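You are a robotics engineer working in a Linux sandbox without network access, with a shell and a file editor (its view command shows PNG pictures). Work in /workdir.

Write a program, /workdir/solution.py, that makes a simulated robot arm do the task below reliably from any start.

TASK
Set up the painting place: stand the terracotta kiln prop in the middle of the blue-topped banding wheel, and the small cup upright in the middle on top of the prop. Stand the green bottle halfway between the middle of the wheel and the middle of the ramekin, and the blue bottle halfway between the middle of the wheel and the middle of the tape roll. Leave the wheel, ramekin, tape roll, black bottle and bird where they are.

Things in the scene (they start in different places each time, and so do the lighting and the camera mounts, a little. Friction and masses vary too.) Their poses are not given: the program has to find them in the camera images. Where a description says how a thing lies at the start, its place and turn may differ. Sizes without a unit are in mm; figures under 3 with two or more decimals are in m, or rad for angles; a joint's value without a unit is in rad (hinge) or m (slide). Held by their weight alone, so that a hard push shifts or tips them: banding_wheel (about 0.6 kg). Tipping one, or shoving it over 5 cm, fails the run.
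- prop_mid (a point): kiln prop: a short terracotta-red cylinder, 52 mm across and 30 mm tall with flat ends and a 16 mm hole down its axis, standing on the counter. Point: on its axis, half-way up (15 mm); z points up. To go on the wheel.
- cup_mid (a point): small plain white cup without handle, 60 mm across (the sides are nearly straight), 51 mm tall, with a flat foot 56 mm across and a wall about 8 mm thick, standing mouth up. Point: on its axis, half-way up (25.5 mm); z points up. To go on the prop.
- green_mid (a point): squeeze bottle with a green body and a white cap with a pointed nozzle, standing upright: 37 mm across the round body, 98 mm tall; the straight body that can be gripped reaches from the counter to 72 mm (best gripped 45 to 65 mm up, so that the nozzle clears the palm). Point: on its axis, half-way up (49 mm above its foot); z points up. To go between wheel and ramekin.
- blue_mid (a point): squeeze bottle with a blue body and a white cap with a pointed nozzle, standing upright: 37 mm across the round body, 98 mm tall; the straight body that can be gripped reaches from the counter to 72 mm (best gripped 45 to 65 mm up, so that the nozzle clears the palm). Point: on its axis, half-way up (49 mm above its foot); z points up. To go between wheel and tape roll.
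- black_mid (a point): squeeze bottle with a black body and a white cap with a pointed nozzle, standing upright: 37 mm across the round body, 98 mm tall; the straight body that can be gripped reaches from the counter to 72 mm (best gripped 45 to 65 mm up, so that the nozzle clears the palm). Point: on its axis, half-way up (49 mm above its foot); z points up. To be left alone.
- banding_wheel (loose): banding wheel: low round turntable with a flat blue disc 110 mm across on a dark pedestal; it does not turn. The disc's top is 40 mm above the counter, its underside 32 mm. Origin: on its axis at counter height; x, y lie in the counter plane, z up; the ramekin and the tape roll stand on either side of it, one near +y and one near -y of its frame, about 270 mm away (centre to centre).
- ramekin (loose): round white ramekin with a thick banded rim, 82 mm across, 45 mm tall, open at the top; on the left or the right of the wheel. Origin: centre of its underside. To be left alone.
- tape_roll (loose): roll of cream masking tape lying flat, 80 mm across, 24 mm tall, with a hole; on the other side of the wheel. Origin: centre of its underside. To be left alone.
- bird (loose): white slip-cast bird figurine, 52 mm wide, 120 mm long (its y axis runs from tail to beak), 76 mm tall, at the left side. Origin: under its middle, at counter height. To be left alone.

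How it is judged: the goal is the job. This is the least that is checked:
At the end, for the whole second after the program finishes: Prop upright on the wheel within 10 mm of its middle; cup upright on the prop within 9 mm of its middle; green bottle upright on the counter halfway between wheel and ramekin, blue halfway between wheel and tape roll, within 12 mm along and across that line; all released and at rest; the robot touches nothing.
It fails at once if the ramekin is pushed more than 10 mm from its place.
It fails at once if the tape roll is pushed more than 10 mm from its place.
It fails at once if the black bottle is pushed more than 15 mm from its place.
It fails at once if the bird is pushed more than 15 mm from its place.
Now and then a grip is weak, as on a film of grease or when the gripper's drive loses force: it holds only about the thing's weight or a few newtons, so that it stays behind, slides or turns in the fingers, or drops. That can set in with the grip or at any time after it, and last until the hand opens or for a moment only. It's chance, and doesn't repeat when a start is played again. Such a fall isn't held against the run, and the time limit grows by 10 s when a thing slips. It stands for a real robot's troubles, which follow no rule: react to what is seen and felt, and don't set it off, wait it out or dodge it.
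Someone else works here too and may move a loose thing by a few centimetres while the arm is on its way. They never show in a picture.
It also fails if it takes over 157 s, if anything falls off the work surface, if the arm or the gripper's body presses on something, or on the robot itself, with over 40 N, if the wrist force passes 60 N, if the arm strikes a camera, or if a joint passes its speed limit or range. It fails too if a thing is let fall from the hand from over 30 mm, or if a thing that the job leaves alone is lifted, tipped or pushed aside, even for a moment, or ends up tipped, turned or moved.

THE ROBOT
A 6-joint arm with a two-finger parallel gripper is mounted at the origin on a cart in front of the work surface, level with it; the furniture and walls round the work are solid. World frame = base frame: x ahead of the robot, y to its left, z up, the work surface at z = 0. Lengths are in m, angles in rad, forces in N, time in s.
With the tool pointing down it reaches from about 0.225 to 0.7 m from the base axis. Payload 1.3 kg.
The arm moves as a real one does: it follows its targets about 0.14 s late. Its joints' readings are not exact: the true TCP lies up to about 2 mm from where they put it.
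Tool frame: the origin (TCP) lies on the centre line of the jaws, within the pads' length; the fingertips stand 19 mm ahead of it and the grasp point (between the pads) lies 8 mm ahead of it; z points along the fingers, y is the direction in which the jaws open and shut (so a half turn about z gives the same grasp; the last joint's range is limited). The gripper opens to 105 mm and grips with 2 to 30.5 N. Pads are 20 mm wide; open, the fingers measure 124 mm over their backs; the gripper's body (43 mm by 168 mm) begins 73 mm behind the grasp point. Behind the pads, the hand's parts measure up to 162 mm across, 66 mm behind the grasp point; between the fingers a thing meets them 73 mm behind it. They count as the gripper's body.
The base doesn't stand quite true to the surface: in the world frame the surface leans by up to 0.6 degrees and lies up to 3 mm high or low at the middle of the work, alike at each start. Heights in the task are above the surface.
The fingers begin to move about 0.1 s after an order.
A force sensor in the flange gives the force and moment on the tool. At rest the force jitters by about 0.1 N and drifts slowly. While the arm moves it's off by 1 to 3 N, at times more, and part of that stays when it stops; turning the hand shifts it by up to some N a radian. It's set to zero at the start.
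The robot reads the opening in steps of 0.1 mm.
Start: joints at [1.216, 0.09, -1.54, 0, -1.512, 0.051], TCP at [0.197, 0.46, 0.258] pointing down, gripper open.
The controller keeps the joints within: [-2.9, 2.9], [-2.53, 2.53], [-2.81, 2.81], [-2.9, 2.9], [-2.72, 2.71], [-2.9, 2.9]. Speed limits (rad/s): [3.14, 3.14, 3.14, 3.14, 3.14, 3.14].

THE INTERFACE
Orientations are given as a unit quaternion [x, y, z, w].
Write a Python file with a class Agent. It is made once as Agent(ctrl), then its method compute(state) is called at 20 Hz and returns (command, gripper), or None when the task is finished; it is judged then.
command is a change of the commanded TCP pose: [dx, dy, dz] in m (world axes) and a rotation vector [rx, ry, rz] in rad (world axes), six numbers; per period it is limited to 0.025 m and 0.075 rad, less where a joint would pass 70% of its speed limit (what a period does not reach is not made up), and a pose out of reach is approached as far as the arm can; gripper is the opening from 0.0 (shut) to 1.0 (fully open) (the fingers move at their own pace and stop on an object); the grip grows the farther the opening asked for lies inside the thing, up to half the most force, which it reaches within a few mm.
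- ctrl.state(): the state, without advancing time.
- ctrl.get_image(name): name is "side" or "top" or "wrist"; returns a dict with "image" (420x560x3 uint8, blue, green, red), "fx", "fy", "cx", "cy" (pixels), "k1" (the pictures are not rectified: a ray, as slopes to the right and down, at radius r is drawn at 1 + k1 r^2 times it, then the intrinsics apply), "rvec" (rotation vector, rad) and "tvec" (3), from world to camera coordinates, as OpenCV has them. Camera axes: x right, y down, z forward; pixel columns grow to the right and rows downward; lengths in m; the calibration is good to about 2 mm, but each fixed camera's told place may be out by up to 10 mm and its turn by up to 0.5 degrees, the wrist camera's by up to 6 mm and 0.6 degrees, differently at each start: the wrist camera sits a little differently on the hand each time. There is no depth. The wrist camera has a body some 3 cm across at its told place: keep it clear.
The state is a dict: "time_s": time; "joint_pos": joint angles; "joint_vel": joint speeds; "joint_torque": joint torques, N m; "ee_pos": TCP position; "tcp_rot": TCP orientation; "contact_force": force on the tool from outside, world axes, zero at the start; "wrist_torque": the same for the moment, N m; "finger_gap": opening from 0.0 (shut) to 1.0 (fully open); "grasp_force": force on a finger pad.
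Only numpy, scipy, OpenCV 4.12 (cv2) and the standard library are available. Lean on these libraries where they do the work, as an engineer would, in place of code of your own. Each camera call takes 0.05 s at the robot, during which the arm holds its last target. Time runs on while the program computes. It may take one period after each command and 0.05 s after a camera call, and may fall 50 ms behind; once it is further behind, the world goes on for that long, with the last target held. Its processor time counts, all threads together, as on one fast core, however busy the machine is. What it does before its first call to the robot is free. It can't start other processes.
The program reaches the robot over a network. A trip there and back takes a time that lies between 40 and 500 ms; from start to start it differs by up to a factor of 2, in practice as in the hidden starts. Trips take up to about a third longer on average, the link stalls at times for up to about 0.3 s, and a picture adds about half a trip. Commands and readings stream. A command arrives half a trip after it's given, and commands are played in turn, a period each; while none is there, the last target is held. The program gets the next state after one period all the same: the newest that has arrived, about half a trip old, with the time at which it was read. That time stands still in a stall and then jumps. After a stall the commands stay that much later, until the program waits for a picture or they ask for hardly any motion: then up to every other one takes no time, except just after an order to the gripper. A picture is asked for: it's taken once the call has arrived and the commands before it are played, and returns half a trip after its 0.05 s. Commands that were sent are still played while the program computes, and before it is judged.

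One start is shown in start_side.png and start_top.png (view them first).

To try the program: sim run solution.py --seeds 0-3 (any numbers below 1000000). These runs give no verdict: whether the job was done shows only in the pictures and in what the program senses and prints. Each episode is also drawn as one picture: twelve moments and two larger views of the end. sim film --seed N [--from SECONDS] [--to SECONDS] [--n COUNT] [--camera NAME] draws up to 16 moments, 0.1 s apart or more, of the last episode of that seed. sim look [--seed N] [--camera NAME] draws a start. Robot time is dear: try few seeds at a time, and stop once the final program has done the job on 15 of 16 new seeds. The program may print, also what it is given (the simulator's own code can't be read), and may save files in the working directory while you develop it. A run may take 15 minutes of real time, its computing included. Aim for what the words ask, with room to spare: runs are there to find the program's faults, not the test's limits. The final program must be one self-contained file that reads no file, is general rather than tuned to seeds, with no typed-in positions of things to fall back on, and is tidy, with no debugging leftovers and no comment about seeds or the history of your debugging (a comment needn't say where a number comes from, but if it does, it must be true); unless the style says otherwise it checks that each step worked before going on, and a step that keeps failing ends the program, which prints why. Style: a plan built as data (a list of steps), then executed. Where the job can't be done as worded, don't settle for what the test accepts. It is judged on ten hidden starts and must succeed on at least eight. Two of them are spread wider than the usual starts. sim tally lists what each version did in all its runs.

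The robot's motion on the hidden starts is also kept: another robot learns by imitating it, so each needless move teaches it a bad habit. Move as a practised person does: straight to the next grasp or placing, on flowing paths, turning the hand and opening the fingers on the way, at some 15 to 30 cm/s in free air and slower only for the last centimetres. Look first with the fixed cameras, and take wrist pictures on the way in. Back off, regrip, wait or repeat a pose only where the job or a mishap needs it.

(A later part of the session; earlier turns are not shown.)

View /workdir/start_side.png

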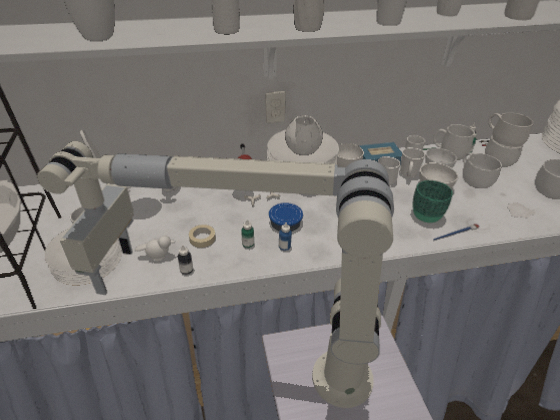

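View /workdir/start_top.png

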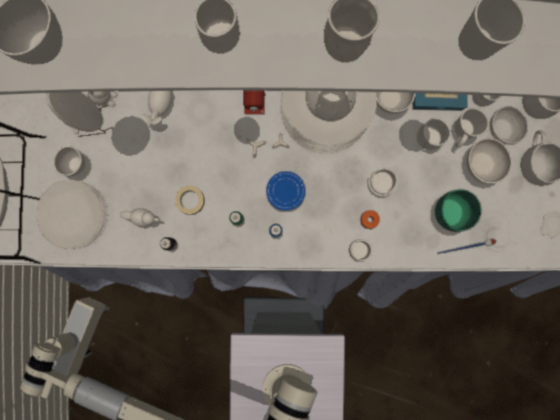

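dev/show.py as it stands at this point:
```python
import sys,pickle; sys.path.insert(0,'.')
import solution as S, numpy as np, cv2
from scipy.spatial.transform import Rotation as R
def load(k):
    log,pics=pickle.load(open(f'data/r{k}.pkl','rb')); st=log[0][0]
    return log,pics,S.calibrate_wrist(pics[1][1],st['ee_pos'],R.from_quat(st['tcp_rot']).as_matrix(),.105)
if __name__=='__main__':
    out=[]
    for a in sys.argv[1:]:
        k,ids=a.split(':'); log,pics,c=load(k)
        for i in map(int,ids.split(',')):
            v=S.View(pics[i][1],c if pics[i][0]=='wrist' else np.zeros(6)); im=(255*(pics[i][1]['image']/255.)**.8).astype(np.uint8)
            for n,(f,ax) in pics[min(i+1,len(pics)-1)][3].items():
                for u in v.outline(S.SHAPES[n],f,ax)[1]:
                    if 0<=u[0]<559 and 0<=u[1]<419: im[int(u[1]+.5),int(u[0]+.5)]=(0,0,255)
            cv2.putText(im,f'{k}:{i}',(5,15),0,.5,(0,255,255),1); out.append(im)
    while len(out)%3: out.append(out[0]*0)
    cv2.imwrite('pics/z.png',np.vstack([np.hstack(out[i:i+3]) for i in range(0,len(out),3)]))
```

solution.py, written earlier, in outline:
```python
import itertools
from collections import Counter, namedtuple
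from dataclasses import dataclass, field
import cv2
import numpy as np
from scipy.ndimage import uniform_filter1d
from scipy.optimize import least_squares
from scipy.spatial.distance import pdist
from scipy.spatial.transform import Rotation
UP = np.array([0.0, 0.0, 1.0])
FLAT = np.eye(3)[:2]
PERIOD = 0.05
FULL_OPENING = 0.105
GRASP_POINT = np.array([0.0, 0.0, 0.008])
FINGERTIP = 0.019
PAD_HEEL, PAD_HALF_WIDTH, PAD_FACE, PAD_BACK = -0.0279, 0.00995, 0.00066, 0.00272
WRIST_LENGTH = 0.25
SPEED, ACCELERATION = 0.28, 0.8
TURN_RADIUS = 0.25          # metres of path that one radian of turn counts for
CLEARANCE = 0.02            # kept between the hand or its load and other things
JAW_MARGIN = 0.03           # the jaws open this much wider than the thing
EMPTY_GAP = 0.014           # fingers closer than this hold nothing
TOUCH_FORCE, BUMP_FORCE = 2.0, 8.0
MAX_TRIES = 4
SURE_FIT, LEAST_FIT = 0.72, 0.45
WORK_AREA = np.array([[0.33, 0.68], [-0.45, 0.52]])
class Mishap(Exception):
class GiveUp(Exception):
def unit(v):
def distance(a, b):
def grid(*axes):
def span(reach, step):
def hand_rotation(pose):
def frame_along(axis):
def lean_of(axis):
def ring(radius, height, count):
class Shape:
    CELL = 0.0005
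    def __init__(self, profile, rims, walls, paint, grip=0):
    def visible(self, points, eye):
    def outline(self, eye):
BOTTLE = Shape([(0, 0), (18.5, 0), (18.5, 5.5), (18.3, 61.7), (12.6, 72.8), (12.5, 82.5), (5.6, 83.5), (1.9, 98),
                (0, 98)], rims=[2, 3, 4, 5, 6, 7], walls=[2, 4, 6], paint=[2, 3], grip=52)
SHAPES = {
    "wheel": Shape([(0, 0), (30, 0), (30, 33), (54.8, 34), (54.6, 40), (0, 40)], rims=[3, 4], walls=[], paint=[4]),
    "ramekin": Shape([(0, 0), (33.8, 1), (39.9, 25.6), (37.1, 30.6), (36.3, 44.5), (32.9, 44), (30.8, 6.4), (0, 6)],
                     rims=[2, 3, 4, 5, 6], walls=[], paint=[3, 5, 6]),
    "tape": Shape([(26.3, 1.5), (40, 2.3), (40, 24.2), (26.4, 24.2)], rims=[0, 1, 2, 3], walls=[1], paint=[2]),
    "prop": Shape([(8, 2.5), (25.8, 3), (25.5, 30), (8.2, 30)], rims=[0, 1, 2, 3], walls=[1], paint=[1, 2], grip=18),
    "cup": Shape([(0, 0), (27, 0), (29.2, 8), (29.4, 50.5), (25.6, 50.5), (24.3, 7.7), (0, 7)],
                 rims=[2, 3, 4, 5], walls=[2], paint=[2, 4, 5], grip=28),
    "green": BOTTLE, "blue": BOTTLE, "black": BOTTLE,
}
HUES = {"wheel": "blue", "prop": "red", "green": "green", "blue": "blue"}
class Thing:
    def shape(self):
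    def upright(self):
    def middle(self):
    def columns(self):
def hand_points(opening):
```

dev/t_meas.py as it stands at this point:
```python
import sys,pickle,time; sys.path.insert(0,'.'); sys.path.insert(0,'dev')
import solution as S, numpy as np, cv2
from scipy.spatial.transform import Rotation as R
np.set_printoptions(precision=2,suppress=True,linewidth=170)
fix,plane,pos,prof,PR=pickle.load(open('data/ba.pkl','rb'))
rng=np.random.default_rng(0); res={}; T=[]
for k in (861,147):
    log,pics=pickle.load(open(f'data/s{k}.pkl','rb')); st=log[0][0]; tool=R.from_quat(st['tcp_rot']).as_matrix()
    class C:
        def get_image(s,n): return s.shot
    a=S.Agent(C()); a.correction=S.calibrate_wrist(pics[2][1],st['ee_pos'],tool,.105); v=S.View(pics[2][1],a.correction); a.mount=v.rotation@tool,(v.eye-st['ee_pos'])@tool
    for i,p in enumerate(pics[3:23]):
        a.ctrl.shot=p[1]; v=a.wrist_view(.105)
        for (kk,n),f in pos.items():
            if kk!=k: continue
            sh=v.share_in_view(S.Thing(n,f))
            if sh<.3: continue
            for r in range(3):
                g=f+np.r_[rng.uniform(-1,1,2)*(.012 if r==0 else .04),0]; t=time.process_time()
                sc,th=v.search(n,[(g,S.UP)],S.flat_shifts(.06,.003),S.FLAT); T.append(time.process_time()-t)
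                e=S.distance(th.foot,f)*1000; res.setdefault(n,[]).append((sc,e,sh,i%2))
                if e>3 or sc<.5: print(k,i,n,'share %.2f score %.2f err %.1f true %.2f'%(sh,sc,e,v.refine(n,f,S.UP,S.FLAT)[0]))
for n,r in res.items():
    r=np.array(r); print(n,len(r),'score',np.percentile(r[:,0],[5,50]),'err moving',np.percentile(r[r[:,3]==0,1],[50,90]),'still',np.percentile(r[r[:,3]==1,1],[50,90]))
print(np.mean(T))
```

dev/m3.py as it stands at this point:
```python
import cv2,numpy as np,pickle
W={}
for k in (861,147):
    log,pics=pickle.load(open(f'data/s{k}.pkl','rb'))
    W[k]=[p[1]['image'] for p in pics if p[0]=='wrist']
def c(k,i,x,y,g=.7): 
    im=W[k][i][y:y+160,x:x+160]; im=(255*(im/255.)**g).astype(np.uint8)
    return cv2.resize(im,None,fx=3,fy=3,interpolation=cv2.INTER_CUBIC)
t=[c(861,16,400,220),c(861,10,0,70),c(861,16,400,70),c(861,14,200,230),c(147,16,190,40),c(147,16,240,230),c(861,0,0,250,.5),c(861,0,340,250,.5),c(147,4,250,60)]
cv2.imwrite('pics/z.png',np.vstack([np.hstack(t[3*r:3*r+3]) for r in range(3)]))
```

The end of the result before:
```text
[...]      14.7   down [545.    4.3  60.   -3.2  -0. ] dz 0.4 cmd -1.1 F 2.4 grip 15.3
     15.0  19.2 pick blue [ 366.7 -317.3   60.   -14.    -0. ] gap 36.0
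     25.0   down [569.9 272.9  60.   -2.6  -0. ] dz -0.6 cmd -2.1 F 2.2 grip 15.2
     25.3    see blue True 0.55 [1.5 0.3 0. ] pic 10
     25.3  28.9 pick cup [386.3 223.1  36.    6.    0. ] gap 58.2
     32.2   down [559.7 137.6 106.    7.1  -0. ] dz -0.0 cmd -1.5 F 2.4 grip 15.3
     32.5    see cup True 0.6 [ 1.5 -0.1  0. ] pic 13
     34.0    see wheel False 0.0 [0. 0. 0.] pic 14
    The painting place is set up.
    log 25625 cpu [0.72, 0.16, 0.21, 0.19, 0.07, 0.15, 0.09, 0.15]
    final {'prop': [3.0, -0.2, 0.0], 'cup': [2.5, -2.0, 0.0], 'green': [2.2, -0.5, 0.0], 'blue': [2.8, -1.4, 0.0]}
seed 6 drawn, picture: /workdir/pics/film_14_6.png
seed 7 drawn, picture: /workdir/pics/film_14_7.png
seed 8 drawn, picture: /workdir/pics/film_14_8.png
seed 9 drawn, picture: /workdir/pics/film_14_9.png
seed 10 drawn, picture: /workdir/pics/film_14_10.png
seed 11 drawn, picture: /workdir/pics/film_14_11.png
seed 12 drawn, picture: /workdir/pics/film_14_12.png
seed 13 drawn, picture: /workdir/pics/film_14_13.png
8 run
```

```bash
cd /workdir; python3 dev/show.py 75591:9,14 7631:9 52290:9 56185:12,8,13 25625:6 63751:5; cat > dev/vel.py <<'E'
import sys,pickle,numpy as np,cv2
log,pics=pickle.load(open(f'data/r{sys.argv[1]}.pkl','rb'))
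t=np.array([l[0]['time_s'] for l in log]);p=np.array([l[0]['ee_pos'] for l in log]);k=np.r_[True,np.diff(t)>1e-4];t=t[k];p=p[k]
v=np.linalg.norm(np.diff(p,axis=0),axis=1)/np.diff(t)
im=np.full((900,1600,3),255,np.uint8);sx=1580/t[-1]
def pl(x,y,c): cv2.polylines(im,[np.c_[x,y].astype(np.int32)],False,c,1,cv2.LINE_AA)
for a in (0,.1,.2,.3): pl([0,1600],[400-a*1200]*2,(200,200,200))
pl(t[1:]*sx,400-v*1200,(0,0,255));pl(t*sx,400-p[:,2]*1200,(255,0,0))
pl(t*sx,400-np.array([l[0]['finger_gap'] for l in log])[k]*126,(0,150,0))
pl(400-p[:,1]*800,1250-p[:,0]*1200*1.0,(0,0,0)); pl(1200-p[:,1]*800,880-p[:,2]*1200,(0,0,0))
cv2.imwrite('pics/v.png',im)
E
python3 dev/vel.py 63751
```

View /workdir/pics/z.png

View /workdir/pics/v.png

View /workdir/pics/film_14_8.png

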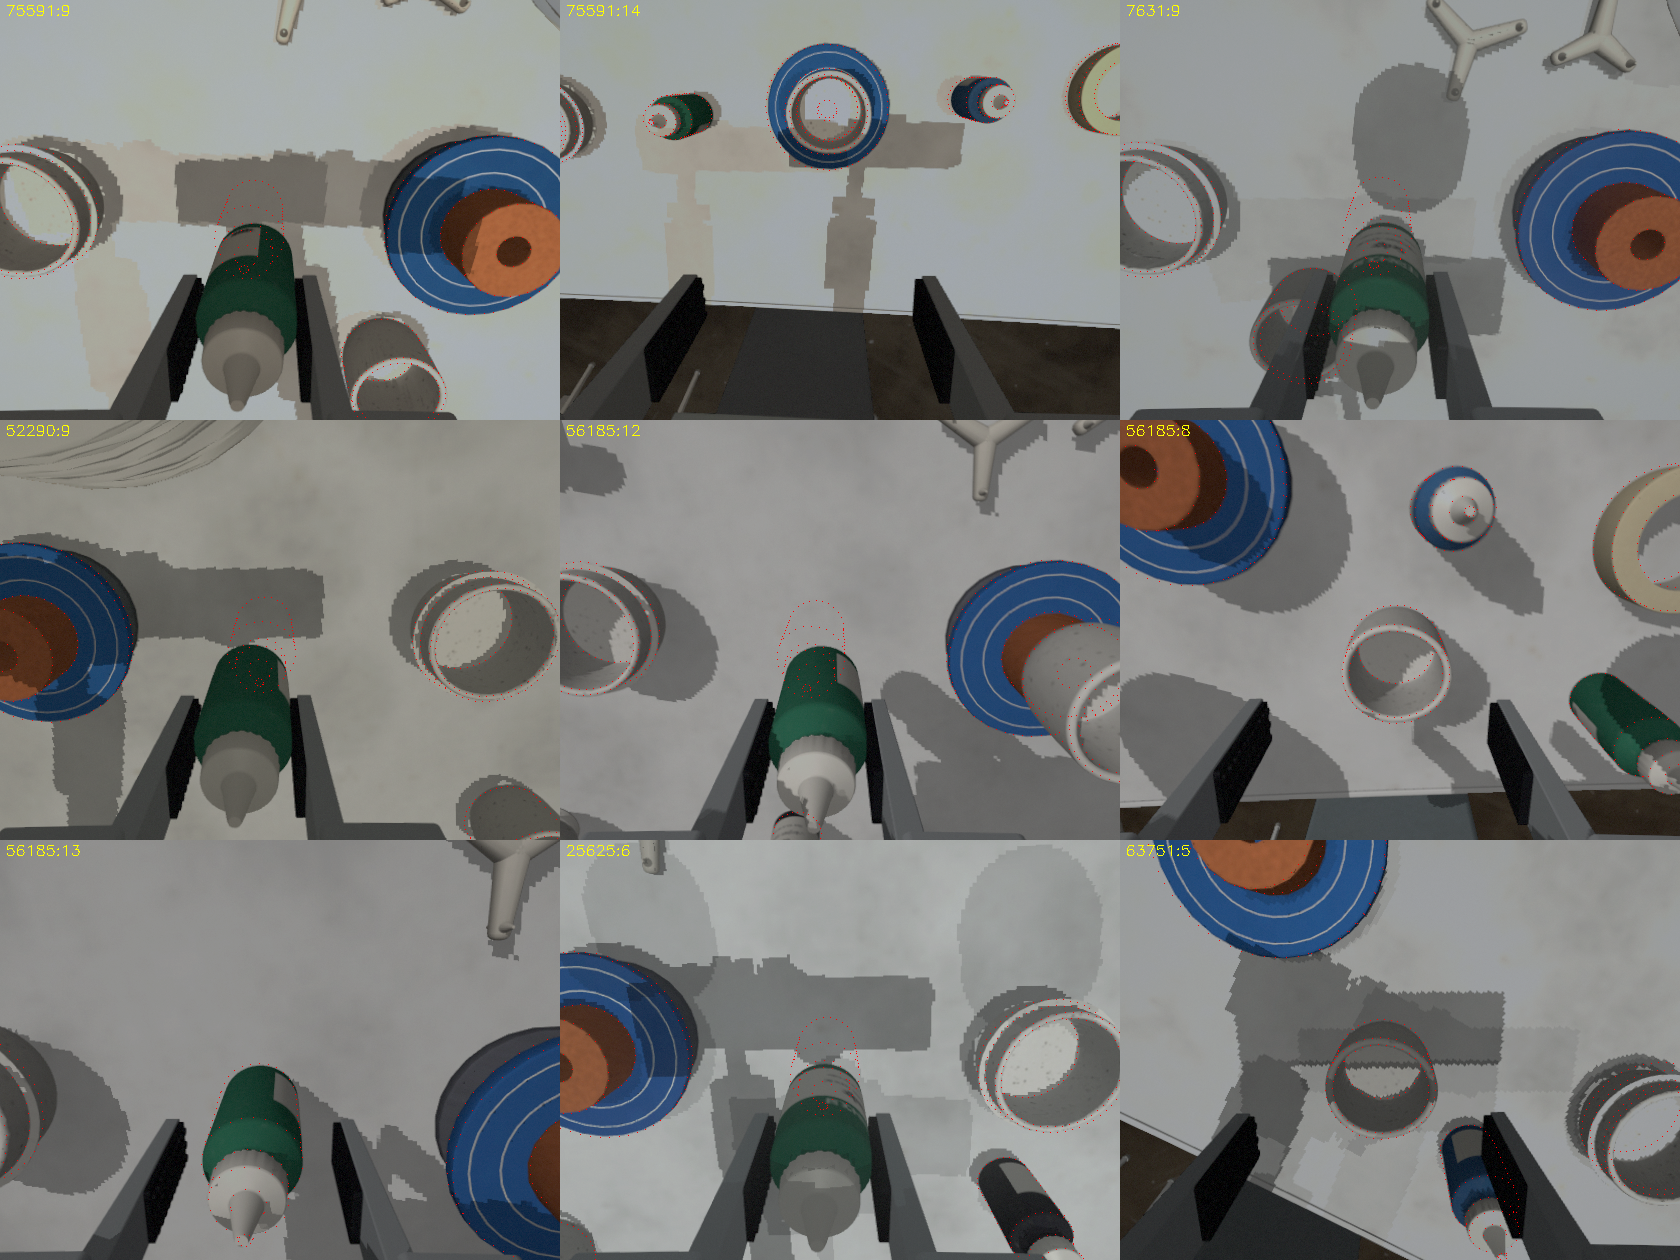

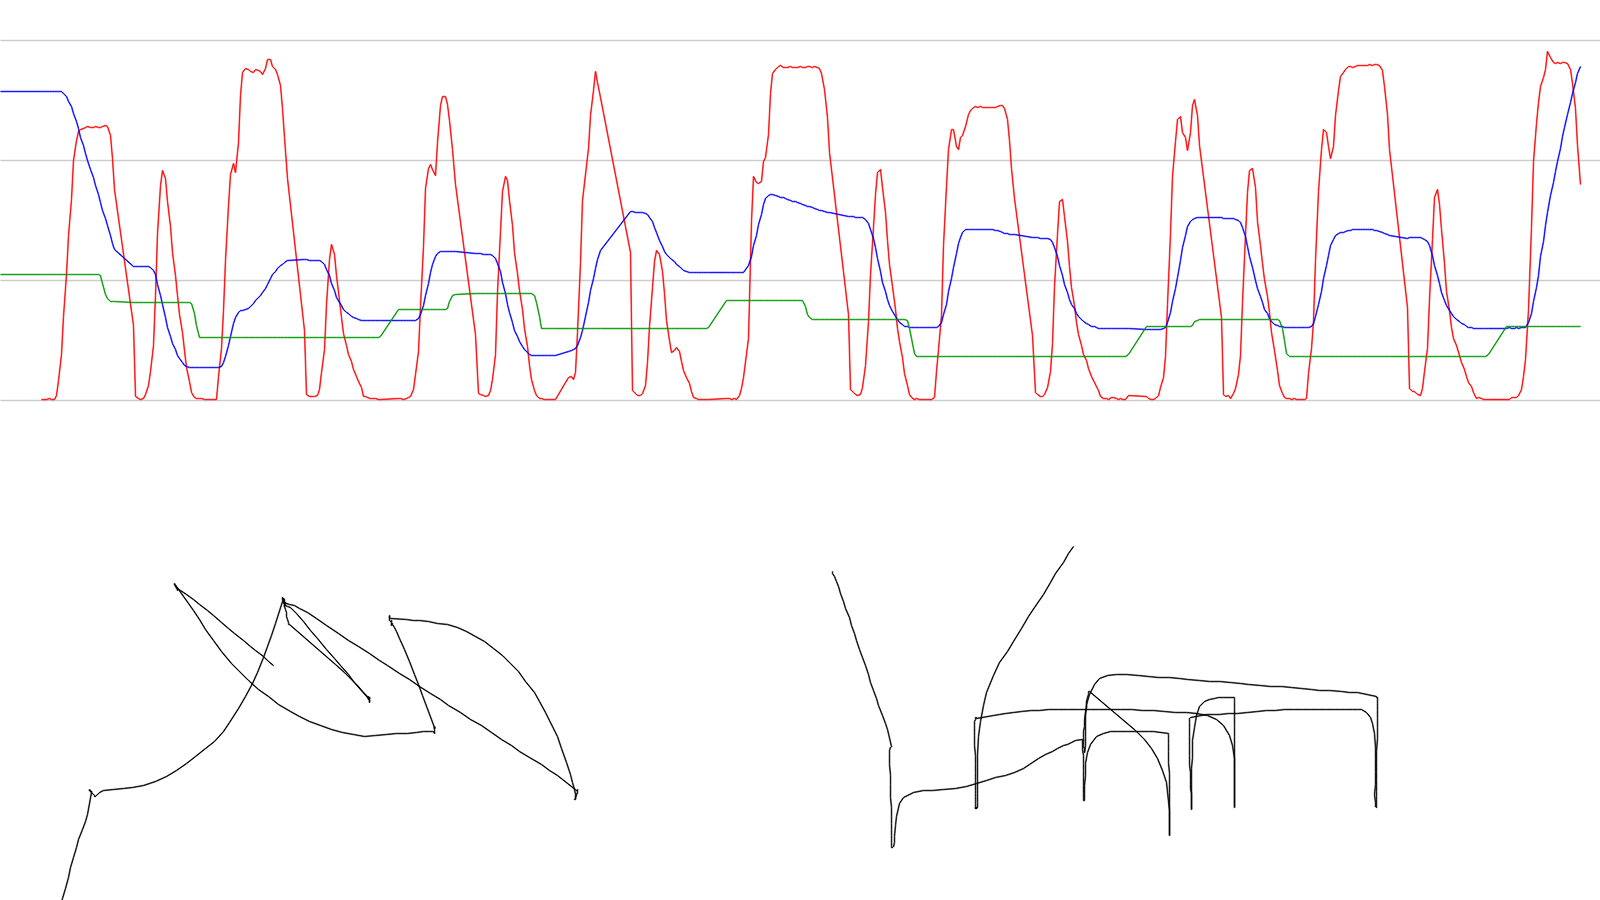

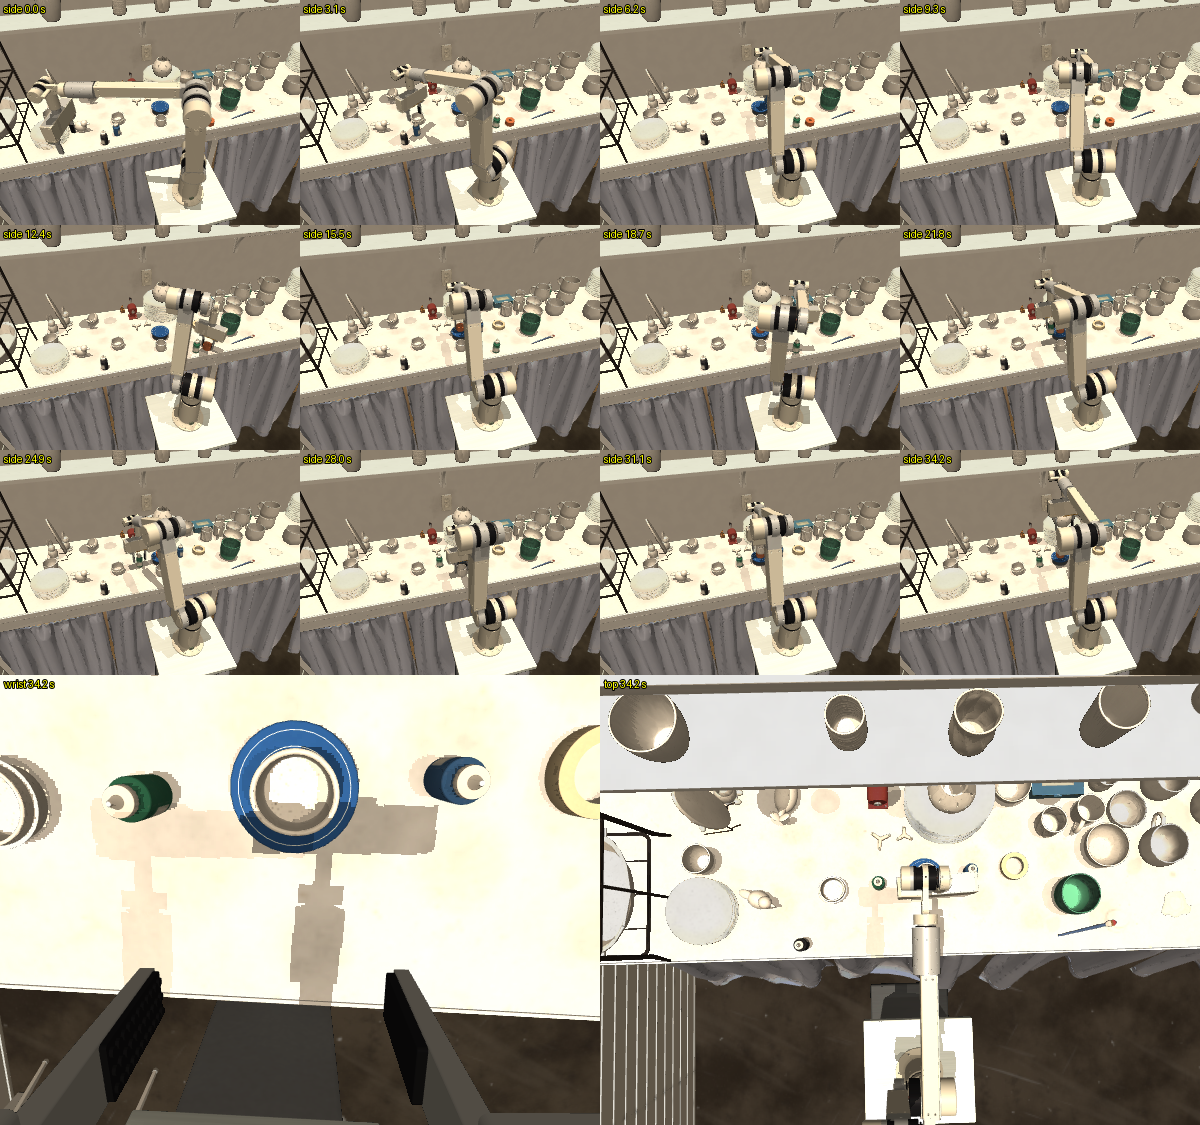

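```bash
cd /workdir; cat > dev/vote.py <<'E'
import sys,pickle; sys.path.insert(0,'.')
import solution as S, numpy as np, cv2
fix,plane,pos,prof,PR=pickle.load(open('data/ba.pkl','rb'))
out=[]
for n,(r0,r1),z1 in (('ramekin',(.024,.046),.05),('cup',(.018,.034),.056),('wheel',(.03,.06),.046)):
  rs=np.arange(r0,r1,.00025);zs=np.arange(-.004,z1,.00025); G=S.grid(zs,rs)
  for side in (1,-1):
    acc=np.zeros(len(G));cnt=np.zeros(len(G))+1e-9
    for k in (861,147):
        log,pics=pickle.load(open(f'data/s{k}.pkl','rb'))
        for p in pics[4:23:2]:
            v=S.View(p[1],fix[k]); f=pos[k,n]
            if v.share_in_view(S.Thing(n,f))<.3: continue
            a0=np.arctan2(*(v.eye-f)[1::-1])+(0 if side>0 else np.pi); L=np.log(v.soft.mean(2)+20)
            for a in a0+np.linspace(-1.5,1.5,31):
                d=np.array([np.cos(a),np.sin(a),0]); P=f+G[:,1:]*d+G[:,:1]*S.UP
                uv,nn=v.project_edges(P,np.cross(S.UP,d)); uv=uv.reshape(len(zs),len(rs),2);nn=nn.reshape(uv.shape)
                g=(S.sample(L,uv+.6*nn)-S.sample(L,uv-.6*nn)).ravel(); ok=v.shows(uv).ravel()
                acc+=np.clip(g,-.15,.15)*ok;cnt+=ok
    m=(acc/cnt).reshape(len(zs),len(rs))
    from scipy.ndimage import maximum_filter
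    A=abs(m);pk=np.argwhere((A==maximum_filter(A,11))&(A>.04)); print(n,side,[(round(rs[j]*1e3,1),round(zs[i]*1e3,1),round(m[i,j],2)) for i,j in pk].__repr__().replace('np.float64',''))
    im=cv2.resize(np.clip(128+m*900,0,255).astype(np.uint8)[::-1],None,fx=3,fy=3); out.append(np.pad(im,((760-im.shape[0],0),(0,6))))
cv2.imwrite('pics/z.png',np.hstack(out))
log,pics=pickle.load(open('data/r63751.pkl','rb'))
for i in (4,7,10,13):
    l=log[pics[i][2]-1]; print((l[0]['ee_pos']-l[1][:3])*1000,l[0]['contact_force'])
E
python3 dev/vote.py
```

View /workdir/pics/z.png

```text
ramekin 1 [((30.8), (0.3), (-0.06)), ((34.0), (1.3), (0.04)), ((30.8), (3.8), (-0.06)), ((30.5), (18.8), (-0.07)), ((35.0), (21.3), (0.06)), ((29.5), (26.3), (-0.07)), ((40.8), (29.8), (-0.07)), ((29.3), (33.8), (-0.06)), ((37.8), (34.5), (0.11)), ((35.8), (41.5), (-0.1)), ((33.0), (42.3), (0.09))]
ramekin -1 [((40.3), (3.3), (0.04)), ((31.0), (6.3), (-0.15)), ((40.0), (7.0), (0.04)), ((38.8), (11.0), (0.04)), ((42.0), (18.0), (0.04)), ((40.0), (26.3), (0.06)), ((39.3), (30.0), (0.06)), ((32.8), (43.0), (0.15))]
cup 1 [((28.8), (6.5), (0.13)), ((23.3), (25.8), (-0.05)), ((19.8), (31.8), (-0.04)), ((20.5), (35.5), (-0.04)), ((22.3), (42.3), (-0.05)), ((28.8), (47.8), (-0.11)), ((26.0), (50.0), (0.06)), ((25.8), (53.0), (0.06))]
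cup -1 [((24.3), (8.5), (-0.12)), ((25.8), (49.3), (0.13))]
wheel 1 [((47.5), (0.8), (0.07)), ((59.0), (4.8), (0.05)), ((49.3), (6.0), (0.07)), ((58.5), (8.8), (0.05)), ((57.3), (19.0), (0.07)), ((55.8), (27.0), (0.08)), ((49.8), (29.5), (-0.06)), ((49.3), (32.8), (-0.07)), ((55.3), (35.0), (0.11)), ((53.0), (36.8), (-0.07)), ((34.0), (40.8), (0.13)), ((35.8), (40.8), (-0.13)), ((46.8), (40.8), (0.13)), ((48.5), (40.8), (-0.13)), ((54.3), (45.3), (0.06))]
wheel -1 [((59.8), (15.5), (0.04)), ((49.5), (25.3), (0.05)), ((54.5), (38.5), (0.13)), ((34.0), (40.3), (0.13)), ((46.8), (40.3), (0.13)), ((48.3), (41.0), (-0.13))]
[ 0.57743251  0.18112105 -0.02235731] [-0.91224436 -2.99548013  2.69888075]
[ 0.4969576   0.24711989 -0.05980659] [-0.5469962  -3.12899475  1.29678887]
[ 0.66092299 -0.00354596 -0.00854491] [-1.63895608 -3.95383959  5.15252365]
[ 0.13965597  0.52159112 -0.00571979] [-1.20654446 -4.18891725  0.74437971]
```

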